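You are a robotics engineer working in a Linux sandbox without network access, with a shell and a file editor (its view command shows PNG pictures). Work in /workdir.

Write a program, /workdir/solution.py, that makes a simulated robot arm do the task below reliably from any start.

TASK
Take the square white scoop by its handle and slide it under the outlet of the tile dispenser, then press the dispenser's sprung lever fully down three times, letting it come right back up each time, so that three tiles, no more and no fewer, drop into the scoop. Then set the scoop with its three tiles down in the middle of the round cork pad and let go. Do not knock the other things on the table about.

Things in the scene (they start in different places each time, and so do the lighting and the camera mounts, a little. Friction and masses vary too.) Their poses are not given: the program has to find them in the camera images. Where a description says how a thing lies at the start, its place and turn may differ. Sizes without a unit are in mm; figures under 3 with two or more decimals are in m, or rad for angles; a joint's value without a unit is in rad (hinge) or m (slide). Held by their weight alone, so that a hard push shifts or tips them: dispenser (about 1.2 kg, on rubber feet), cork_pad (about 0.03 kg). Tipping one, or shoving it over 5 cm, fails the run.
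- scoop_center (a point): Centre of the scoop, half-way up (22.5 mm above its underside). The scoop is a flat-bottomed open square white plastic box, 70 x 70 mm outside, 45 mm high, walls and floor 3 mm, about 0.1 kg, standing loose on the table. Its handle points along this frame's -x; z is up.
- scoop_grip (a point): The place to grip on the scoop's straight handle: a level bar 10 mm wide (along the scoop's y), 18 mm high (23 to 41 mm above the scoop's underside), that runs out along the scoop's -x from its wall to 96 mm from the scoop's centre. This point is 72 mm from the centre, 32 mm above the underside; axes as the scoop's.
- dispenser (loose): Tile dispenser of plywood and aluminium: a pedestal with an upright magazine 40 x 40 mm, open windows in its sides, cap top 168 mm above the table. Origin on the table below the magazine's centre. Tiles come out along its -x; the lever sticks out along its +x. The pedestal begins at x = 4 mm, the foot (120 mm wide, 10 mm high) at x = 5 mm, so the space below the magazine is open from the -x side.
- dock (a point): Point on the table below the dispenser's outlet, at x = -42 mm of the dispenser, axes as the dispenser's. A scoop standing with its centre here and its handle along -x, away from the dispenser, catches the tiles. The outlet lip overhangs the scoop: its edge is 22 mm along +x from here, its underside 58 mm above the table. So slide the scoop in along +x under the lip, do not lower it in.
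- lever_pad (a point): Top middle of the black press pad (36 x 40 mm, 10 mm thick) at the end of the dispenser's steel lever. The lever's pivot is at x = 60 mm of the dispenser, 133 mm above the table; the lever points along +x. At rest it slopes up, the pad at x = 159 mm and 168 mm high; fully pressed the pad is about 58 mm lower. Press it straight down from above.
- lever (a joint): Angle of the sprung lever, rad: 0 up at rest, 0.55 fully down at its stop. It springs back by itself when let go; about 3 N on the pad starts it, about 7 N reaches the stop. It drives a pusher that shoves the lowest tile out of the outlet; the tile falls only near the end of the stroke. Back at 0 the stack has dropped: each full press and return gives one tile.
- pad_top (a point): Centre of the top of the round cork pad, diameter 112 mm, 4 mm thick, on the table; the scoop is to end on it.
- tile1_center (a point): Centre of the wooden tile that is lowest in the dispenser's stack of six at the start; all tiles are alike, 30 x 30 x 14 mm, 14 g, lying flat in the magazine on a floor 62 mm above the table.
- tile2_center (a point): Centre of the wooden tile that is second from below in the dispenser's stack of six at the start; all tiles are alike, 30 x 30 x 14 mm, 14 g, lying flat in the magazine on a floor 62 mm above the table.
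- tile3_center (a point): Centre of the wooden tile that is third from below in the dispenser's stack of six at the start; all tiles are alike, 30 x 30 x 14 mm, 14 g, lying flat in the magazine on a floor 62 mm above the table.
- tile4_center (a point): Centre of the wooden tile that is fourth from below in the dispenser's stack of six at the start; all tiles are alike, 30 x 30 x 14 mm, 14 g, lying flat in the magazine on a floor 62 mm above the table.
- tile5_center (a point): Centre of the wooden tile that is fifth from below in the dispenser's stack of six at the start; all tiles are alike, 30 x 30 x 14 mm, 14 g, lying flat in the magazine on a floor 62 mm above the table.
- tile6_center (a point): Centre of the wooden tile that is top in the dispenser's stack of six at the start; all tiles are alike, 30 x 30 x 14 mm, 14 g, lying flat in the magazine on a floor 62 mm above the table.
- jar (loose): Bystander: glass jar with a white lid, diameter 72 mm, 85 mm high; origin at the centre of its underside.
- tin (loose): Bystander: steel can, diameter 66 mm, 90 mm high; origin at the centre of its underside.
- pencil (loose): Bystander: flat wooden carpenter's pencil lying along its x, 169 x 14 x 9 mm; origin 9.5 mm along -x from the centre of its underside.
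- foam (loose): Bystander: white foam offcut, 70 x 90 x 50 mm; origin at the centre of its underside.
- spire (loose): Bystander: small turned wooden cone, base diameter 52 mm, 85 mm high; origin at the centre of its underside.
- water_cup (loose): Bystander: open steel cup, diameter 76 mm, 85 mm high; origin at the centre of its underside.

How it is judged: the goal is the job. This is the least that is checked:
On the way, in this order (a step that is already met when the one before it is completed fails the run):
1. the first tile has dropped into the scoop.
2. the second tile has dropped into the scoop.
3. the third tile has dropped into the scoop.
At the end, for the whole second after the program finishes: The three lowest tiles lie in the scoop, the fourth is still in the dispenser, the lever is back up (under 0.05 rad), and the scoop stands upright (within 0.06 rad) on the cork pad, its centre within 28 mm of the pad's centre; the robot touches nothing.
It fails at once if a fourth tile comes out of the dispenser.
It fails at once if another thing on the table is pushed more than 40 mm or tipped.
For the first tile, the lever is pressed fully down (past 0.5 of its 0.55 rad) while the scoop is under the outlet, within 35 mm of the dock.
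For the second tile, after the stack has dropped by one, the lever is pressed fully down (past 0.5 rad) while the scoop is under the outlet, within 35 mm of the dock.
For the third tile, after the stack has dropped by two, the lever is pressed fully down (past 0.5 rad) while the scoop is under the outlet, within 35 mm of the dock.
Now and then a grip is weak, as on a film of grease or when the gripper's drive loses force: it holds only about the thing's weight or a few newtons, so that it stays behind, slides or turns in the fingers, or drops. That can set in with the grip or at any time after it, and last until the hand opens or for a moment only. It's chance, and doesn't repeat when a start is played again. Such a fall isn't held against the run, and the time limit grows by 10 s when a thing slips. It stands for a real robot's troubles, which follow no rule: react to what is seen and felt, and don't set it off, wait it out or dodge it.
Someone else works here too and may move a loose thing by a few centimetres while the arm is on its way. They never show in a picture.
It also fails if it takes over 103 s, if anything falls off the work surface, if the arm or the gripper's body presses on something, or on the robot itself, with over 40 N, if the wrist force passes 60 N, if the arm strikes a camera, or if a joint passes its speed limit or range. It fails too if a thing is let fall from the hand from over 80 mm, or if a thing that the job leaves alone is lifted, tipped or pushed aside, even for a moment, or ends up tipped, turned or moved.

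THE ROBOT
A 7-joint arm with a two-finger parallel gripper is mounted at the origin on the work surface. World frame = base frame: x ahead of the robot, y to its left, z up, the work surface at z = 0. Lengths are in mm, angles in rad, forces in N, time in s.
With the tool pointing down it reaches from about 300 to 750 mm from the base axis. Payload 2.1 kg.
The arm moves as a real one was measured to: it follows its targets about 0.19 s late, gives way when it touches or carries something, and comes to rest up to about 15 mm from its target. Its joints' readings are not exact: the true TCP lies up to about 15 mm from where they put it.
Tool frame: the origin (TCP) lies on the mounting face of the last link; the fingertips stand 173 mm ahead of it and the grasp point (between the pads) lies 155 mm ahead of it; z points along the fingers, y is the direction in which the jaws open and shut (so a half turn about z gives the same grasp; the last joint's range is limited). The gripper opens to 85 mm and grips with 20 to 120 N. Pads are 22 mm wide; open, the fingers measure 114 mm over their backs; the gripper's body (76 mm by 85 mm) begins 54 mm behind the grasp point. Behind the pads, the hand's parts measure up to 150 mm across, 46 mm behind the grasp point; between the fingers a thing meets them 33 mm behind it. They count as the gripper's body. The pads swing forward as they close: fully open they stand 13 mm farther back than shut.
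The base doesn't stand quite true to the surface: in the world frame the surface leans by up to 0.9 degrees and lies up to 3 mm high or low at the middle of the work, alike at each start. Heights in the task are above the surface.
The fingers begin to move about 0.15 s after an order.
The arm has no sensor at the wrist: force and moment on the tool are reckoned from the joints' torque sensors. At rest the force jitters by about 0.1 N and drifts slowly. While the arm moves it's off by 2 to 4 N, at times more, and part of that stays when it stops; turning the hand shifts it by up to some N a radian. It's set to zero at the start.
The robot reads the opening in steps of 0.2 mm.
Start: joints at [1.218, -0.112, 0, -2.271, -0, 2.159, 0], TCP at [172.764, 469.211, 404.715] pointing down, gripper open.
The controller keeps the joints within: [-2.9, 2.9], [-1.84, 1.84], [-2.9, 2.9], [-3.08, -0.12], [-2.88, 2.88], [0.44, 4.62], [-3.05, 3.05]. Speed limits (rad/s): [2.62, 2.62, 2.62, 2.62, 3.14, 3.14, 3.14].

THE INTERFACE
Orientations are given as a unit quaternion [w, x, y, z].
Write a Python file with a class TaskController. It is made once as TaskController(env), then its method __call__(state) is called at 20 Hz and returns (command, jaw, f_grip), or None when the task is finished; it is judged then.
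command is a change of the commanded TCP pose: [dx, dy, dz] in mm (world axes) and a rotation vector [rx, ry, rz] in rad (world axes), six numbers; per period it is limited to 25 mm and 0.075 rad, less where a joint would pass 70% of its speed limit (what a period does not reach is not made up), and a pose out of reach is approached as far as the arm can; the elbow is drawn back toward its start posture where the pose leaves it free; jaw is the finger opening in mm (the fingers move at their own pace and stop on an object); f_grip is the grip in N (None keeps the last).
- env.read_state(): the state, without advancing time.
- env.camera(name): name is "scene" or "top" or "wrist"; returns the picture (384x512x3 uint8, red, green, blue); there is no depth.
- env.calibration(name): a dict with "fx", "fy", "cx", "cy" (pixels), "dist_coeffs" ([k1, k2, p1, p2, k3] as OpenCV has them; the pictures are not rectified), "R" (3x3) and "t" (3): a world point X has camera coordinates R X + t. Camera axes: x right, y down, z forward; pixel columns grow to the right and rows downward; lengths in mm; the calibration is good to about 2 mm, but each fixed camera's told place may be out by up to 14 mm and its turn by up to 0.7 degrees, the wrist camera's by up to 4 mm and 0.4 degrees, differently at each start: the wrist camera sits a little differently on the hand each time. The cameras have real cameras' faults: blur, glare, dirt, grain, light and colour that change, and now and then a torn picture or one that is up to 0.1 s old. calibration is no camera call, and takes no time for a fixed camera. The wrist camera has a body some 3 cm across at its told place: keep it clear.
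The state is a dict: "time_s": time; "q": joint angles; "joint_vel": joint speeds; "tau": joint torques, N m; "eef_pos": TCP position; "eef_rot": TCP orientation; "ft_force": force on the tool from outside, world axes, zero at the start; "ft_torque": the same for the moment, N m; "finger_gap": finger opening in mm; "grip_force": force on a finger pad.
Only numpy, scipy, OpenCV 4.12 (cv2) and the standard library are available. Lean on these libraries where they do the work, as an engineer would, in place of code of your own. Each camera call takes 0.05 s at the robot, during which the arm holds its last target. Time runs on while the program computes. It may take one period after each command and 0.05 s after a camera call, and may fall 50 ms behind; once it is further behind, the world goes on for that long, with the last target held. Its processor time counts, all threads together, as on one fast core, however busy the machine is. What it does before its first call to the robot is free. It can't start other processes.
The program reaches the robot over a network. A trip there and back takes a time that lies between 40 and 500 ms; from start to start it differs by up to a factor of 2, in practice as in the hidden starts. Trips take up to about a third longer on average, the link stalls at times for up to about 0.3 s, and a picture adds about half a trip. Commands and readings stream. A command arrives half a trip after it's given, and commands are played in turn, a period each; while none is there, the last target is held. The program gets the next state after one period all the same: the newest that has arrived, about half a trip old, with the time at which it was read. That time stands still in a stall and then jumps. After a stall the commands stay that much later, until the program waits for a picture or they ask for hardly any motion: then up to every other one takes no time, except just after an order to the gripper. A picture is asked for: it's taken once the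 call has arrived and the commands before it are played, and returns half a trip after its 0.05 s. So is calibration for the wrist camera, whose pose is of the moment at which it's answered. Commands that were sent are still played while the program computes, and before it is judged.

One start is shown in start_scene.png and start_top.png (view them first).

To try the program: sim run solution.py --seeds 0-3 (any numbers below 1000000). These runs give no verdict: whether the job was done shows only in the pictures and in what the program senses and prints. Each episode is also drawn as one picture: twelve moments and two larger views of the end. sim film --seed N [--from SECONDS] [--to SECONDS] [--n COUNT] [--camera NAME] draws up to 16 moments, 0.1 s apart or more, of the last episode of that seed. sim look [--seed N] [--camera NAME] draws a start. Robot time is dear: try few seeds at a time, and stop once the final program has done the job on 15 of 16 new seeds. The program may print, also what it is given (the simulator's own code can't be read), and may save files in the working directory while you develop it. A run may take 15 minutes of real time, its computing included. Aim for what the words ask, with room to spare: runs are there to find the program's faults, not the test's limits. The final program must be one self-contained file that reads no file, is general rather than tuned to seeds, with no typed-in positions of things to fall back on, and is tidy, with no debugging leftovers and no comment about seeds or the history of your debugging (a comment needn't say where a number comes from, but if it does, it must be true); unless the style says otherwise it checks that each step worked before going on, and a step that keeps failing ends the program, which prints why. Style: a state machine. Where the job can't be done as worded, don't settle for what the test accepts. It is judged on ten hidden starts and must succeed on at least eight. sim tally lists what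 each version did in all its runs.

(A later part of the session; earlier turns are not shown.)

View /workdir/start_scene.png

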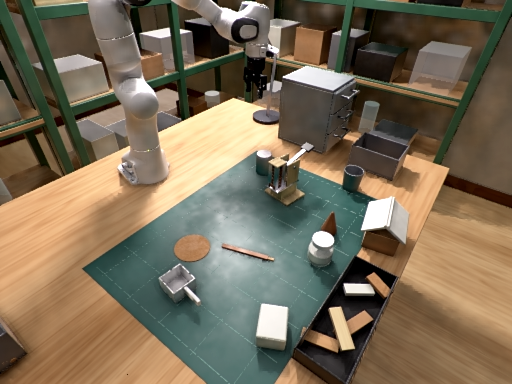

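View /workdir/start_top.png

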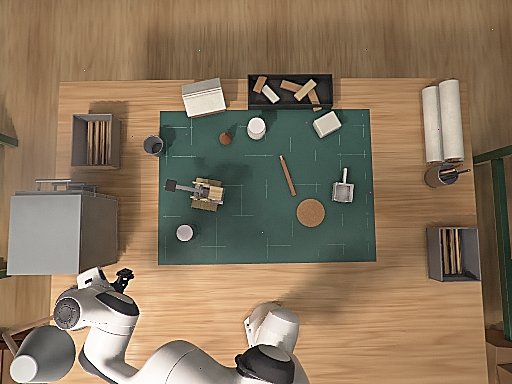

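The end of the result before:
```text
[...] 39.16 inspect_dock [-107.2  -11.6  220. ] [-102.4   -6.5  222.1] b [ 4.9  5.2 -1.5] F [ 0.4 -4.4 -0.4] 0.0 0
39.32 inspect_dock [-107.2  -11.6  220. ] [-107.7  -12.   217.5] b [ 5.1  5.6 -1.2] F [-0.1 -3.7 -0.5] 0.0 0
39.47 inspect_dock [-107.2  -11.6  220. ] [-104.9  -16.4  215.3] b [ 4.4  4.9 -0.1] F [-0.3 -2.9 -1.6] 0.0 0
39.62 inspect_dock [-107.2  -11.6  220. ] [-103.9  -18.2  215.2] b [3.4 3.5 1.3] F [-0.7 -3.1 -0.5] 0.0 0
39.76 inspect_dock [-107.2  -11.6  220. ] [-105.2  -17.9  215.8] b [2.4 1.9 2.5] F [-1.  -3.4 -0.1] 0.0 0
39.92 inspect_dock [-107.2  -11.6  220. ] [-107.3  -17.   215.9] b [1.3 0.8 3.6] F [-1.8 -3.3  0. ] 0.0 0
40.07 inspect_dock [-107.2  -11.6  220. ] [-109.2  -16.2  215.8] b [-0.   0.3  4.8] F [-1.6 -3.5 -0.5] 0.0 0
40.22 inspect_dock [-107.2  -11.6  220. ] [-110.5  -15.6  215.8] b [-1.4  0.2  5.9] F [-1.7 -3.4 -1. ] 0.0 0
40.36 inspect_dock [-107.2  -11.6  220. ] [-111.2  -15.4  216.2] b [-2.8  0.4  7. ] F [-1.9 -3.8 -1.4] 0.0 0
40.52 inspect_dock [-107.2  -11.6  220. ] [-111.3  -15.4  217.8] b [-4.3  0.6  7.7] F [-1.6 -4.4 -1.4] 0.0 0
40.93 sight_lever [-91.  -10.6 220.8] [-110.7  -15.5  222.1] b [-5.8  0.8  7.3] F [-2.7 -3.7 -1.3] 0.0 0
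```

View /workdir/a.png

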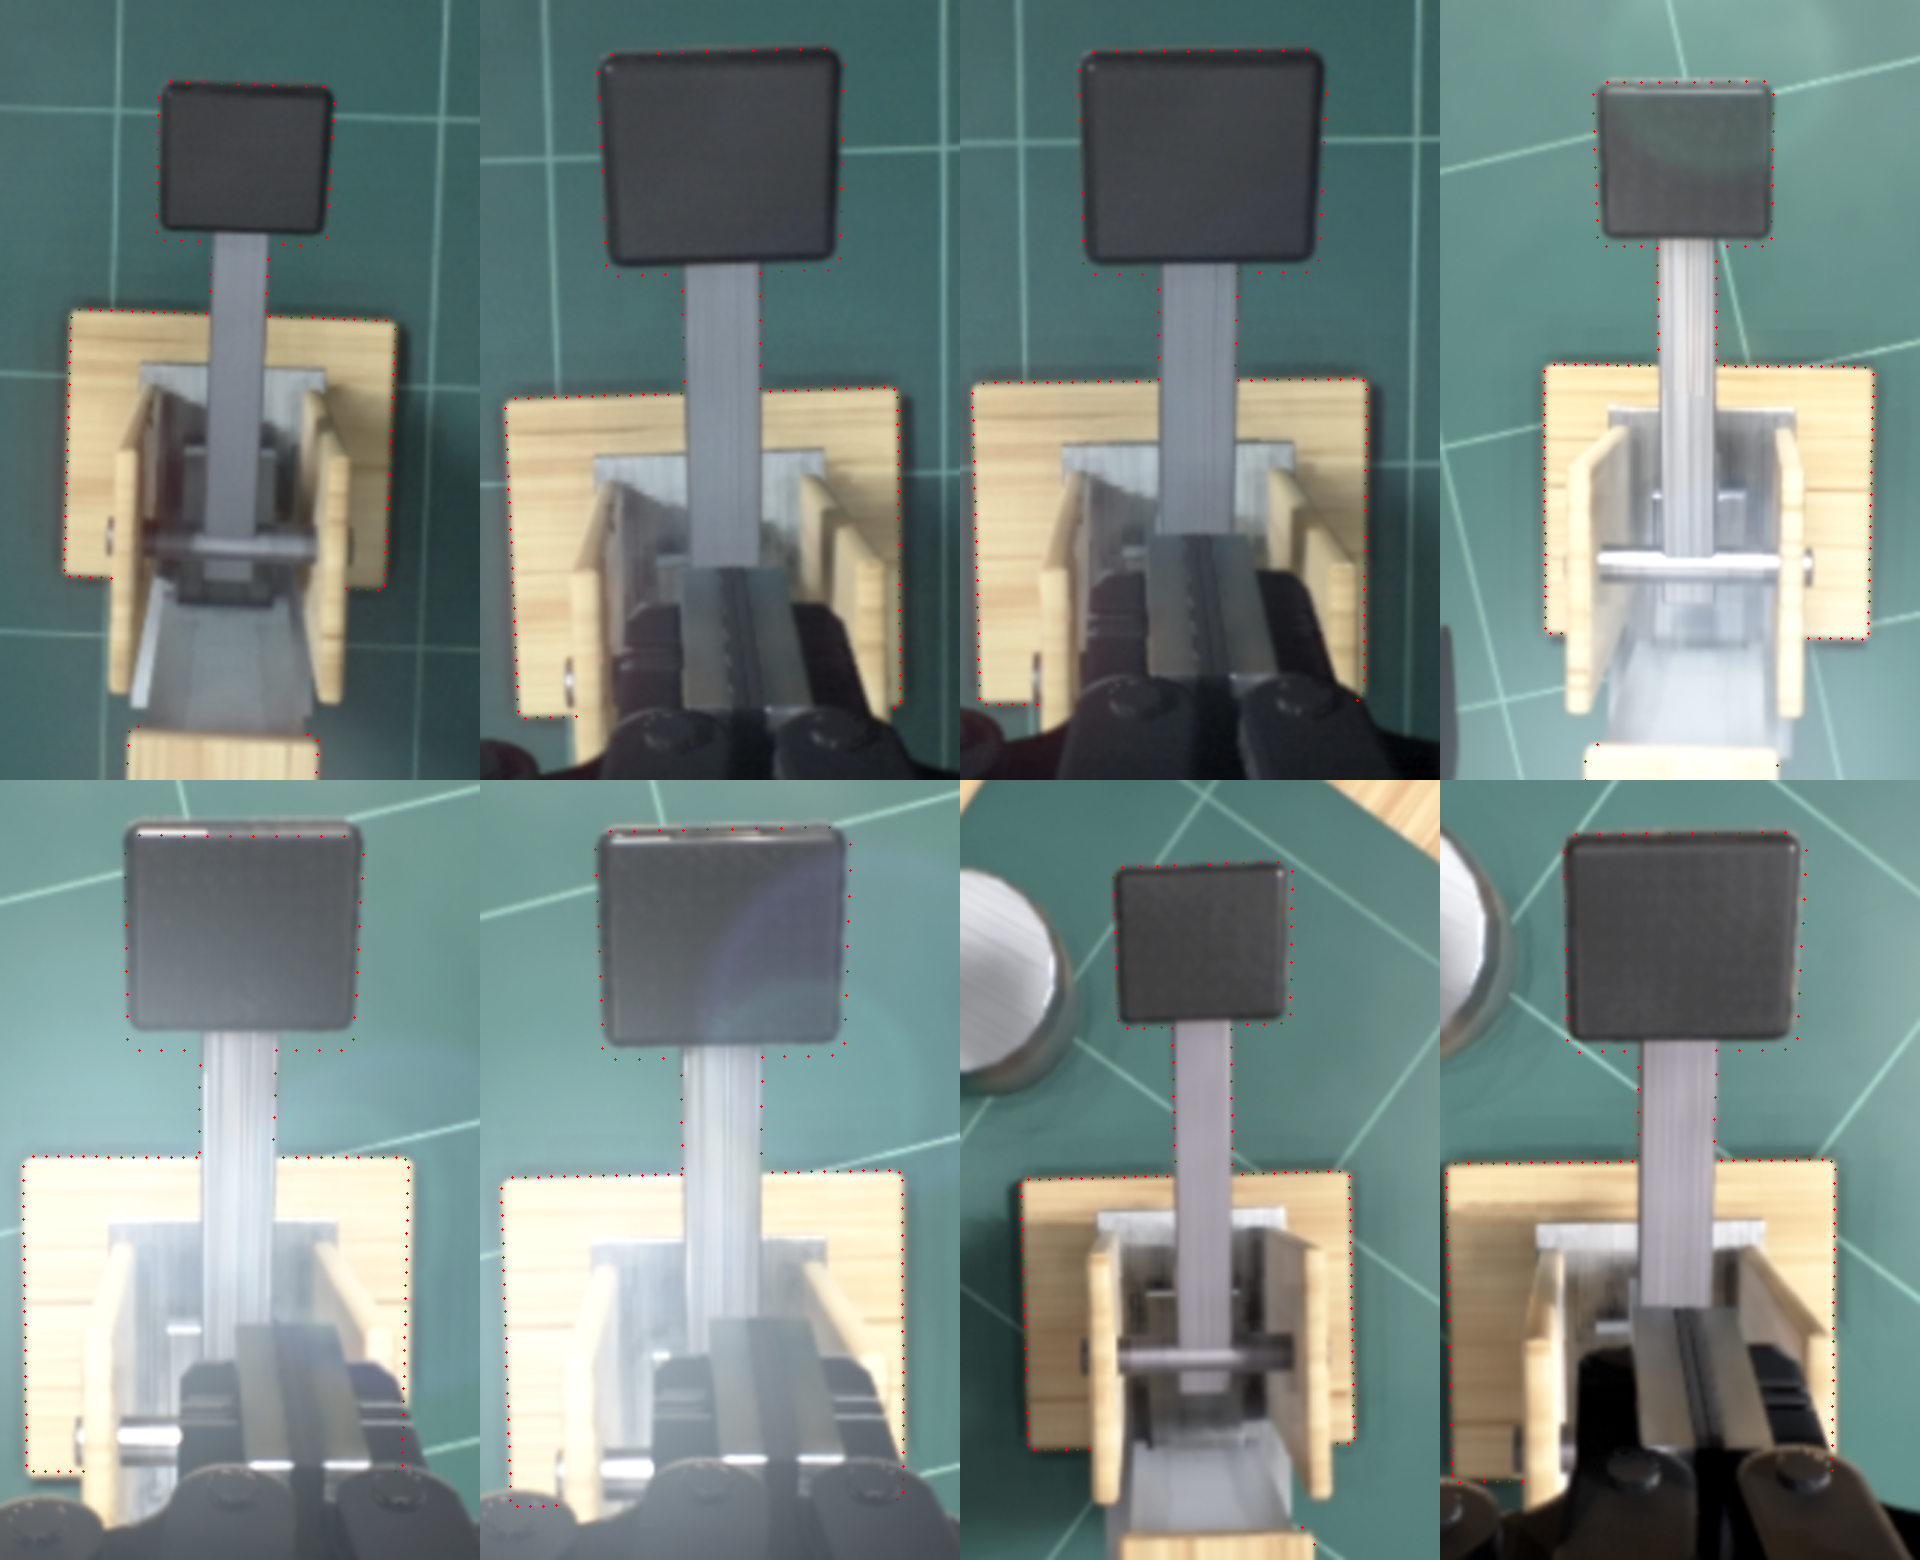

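```bash
cd /workdir; python3 - <<'E'
from ed import *
rep("Box((-18, 18), 20, (-10, 0), BLACK, LEVER_PAD),     # press pad","Box((-16.3, 17.8), 19.6, (-9, 0), BLACK, LEVER_PAD),  # press pad, less its rounded edges")
rep("[:, None], np.abs(drop), drop)","[:, None], np.maximum(drop, -0.35 * drop), drop)")
between("    def settle(","    def pushed",'''    def settle(self, tolerance=np.inf, timeout=1.6, stop=None):
        """Wait until the arm is still and within tolerance of its goal; False if stop() fired."""
        readings = [(self.state["time_s"], self.hand)]
        while self.state["time_s"] < readings[0][0] + timeout:
            yield
            if stop is not None and stop():
                return False
            now, hand = self.state["time_s"], self.hand
            readings.append((now, hand))
            if now > readings[0][0] + 0.35 and norm(hand[:3, 3] - self.goal[:3]) < tolerance:
                earlier = [T for time, T in readings if time < now - 0.12][-1]
                if norm(difference(hand, earlier) * MM_PER_UNIT) < 2.5:
                    break
        return True

''')
between("        image = self.env.camera(\"wrist\")","    def top_view",'''        before = self.hand
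        image = self.env.camera("wrist")
        self.state = self.env.read_state()
        self.hand_in_view = nudged(before, 0.6 * difference(self.hand, before))
        return View(image, self.wrist_lens, self.hand_in_view @ self.camera_in_hand,
                    finger_mask(self.state["finger_gap"], image.shape))

''')
rep("        self.jaw = 85.0\n","        self.jaw = 85.0\n        self.hand_in_view = self.hand       # at the moment of the last wrist picture\n")
rep('''            fit = view.locate(SCOOP, arm.hand @ inv(self.grip), 15, 0, IN_HAND)
            x, _, z, _, pitch, _ = coords(inv(GRIP) @ inv(fit.pose) @ arm.hand)
''','''            fit = view.locate(SCOOP, arm.hand_in_view @ inv(self.grip), 15, 0, IN_HAND)
            grip = inv(fit.pose) @ arm.hand_in_view
            x, _, z, _, pitch, _ = coords(inv(GRIP) @ grip)
''')
rep("fit.pose, inv(fit.pose) @ arm.hand\n","fit.pose, grip\n")
rep("left < 7 and","left < 9 and");rep("left < -7 or","left < -10 or")
save()
E
cat > t3.py <<'E'
from show import *
rows=[]
for s in sys.argv[1:]:
    D=pickle.load(open(f'd/s{s}.pkl','rb')); r=[]; prev=None; txt=''
    for d in D['views']:
        if d['st']=='inspect_dock':
            v=mk(d); v.hide([DISPENSER[1], *DISPENSER[4:6]],d['fits'][0][3][0]); T=d['fits'][1][3][0]
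            st=np.arange(-31,32.); g=np.stack(np.meshgrid(st,st,[25.],indexing='ij'),-1)[:,:,0]; px=v.project(apply(T,g))
            c=v.sample(cv2.GaussianBlur(v.rgb,(0,0),1),px); ok=v.sample(v.clear,px)>0; R,G,B=cv2.split(c)
            f=np.where(ok,(R-G)/(R+G+10),np.nan); f2=np.where(ok,(R-B)/(R+B+10),np.nan)
            if prev is not None: txt+=str([int(np.count_nonzero(cv2.erode(((a-b>t)).astype(np.uint8),np.ones((3,3))))) for a,b,t in((f,prev[0],.03),(f,prev[0],.05),(f2,prev[1],.05))])
            prev=f,f2
            r.append(np.vstack([c[...,::-1],np.repeat(np.nan_to_num(f)[...,None]*800+60,3,2)]).clip(0,255).astype(np.uint8))
    print(s,txt); r=r[:8]; rows.append(np.hstack(r+[r[0]*0]*(8-len(r))))
    for d in D['views']:
        if d['st'] in('sight_lever','find_dispenser') and len(sys.argv)<5:
            n,g,a,o=d['fits'][0]; f=mk(d).locate(DISPENSER,g,*a); print('   ',d['st'],np.round(coords(f.pose),3),f[1:],o[0][2,3])
cv2.imwrite('a.png',cv2.resize(np.vstack(rows),None,fx=2,fy=2))
E
python3 t3.py 1 2 3
```

View /workdir/a.png

```text
1 [874, 825, 836][479, 431, 436][528, 438, 514]
    find_dispenser [587.499 111.956   8.306   1.556   0.025  -0.035] (np.float64(0.9668508287292817), 175) 7.6929683344692315
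    sight_lever [580.339 121.804   5.27    1.578   0.003   0.   ] (np.float64(0.9703703703703703), 131) 4.257741665917309
    sight_lever [579.745 120.769   5.081   1.577   0.006   0.002] (np.float64(0.937984496124031), 121) 4.333434193086361
    sight_lever [580.066 120.77    5.057   1.578   0.006   0.002] (np.float64(0.9384615384615385), 122) 2.738430657791566
2 [349, 268, 329][432, 294, 303][0, 0, 0][0, 0, 0][0, 0, 0][7, 0, 36][471, 339, 491]
    find_dispenser [507.49   97.294   5.392   1.337   0.012  -0.04 ] (np.float64(0.9954337899543378), 218) 5.035760318398424
    sight_lever [497.068 104.406   1.465   1.341  -0.007   0.001] (np.float64(0.8592592592592593), 116) -1.8620268370166944
    sight_lever [498.387 103.651   4.827   1.341  -0.      0.001] (np.float64(0.9612403100775194), 124) 3.885852724937555
    sight_lever [497.743 103.347   4.697   1.337   0.001   0.   ] (np.float64(0.9844961240310077), 127) 3.0082040761512747
    sight_lever [496.704 104.016   4.169   1.342   0.001   0.   ] (np.float64(0.841726618705036), 117) -2.3877761979427157
3 [860, 790, 845][585, 532, 583][12, 7, 12]
    find_dispenser [448.113 197.221   8.334   2.223   0.04   -0.017] (np.float64(0.9411764705882353), 208) 8.37491381641362
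    sight_lever [435.991 203.063   2.226   2.227   0.001   0.003] (np.float64(0.9236641221374046), 121) 1.7285437340955299
    sight_lever [436.487 202.606   4.168   2.225   0.001   0.002] (np.float64(0.8666666666666667), 117) 4.186729612123745
    sight_lever [436.82  202.712   4.291   2.224  -0.001   0.003] (np.float64(0.8582089552238806), 115) 4.01753892913231
    sight_lever [436.156 202.549   4.176   2.227   0.001   0.003] (np.float64(0.9172932330827067), 122) 3.8514176537280607
```

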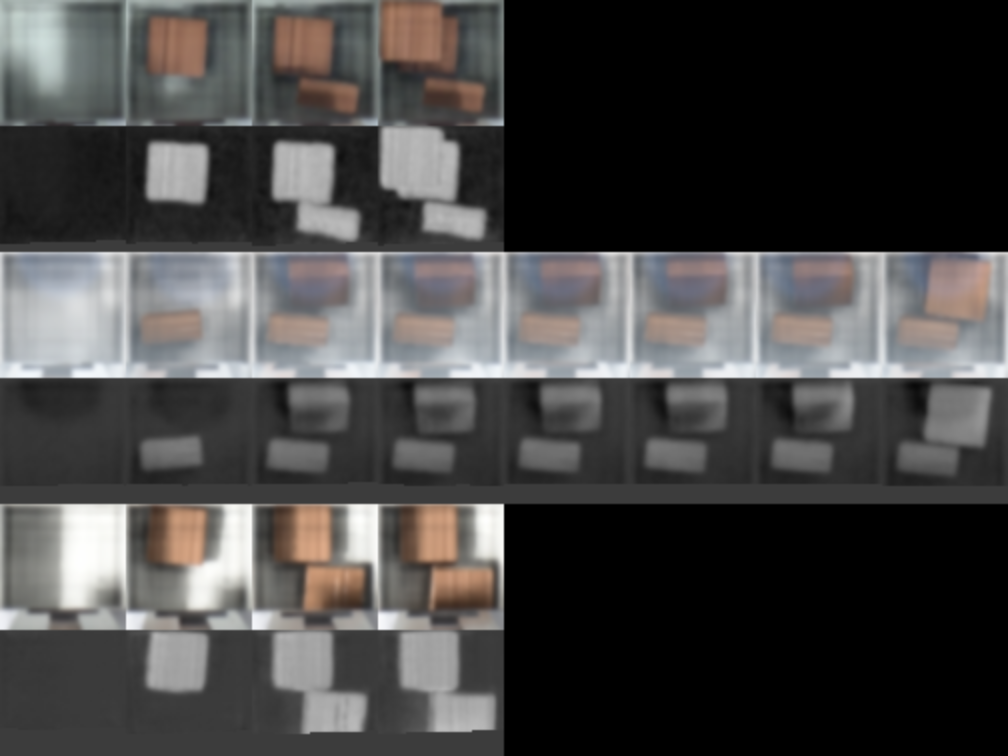

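```bash
cd /workdir; python3 - <<'E'
from show import *
D=pickle.load(open('d/s3.pkl','rb'))
I=[cv2.resize(d['im'][:260,130:420,::-1],None,fx=1.7,fy=1.7) for d in D['views'] if d['t']>50 and d['st']!='sight_lever']
I+=[I[0]*0]*(8-len(I))
cv2.imwrite('a.png',np.vstack([np.hstack(I[:4]),np.hstack(I[4:8])]))
E
```

View /workdir/a.png

View /workdir/pics/film_4_3.png

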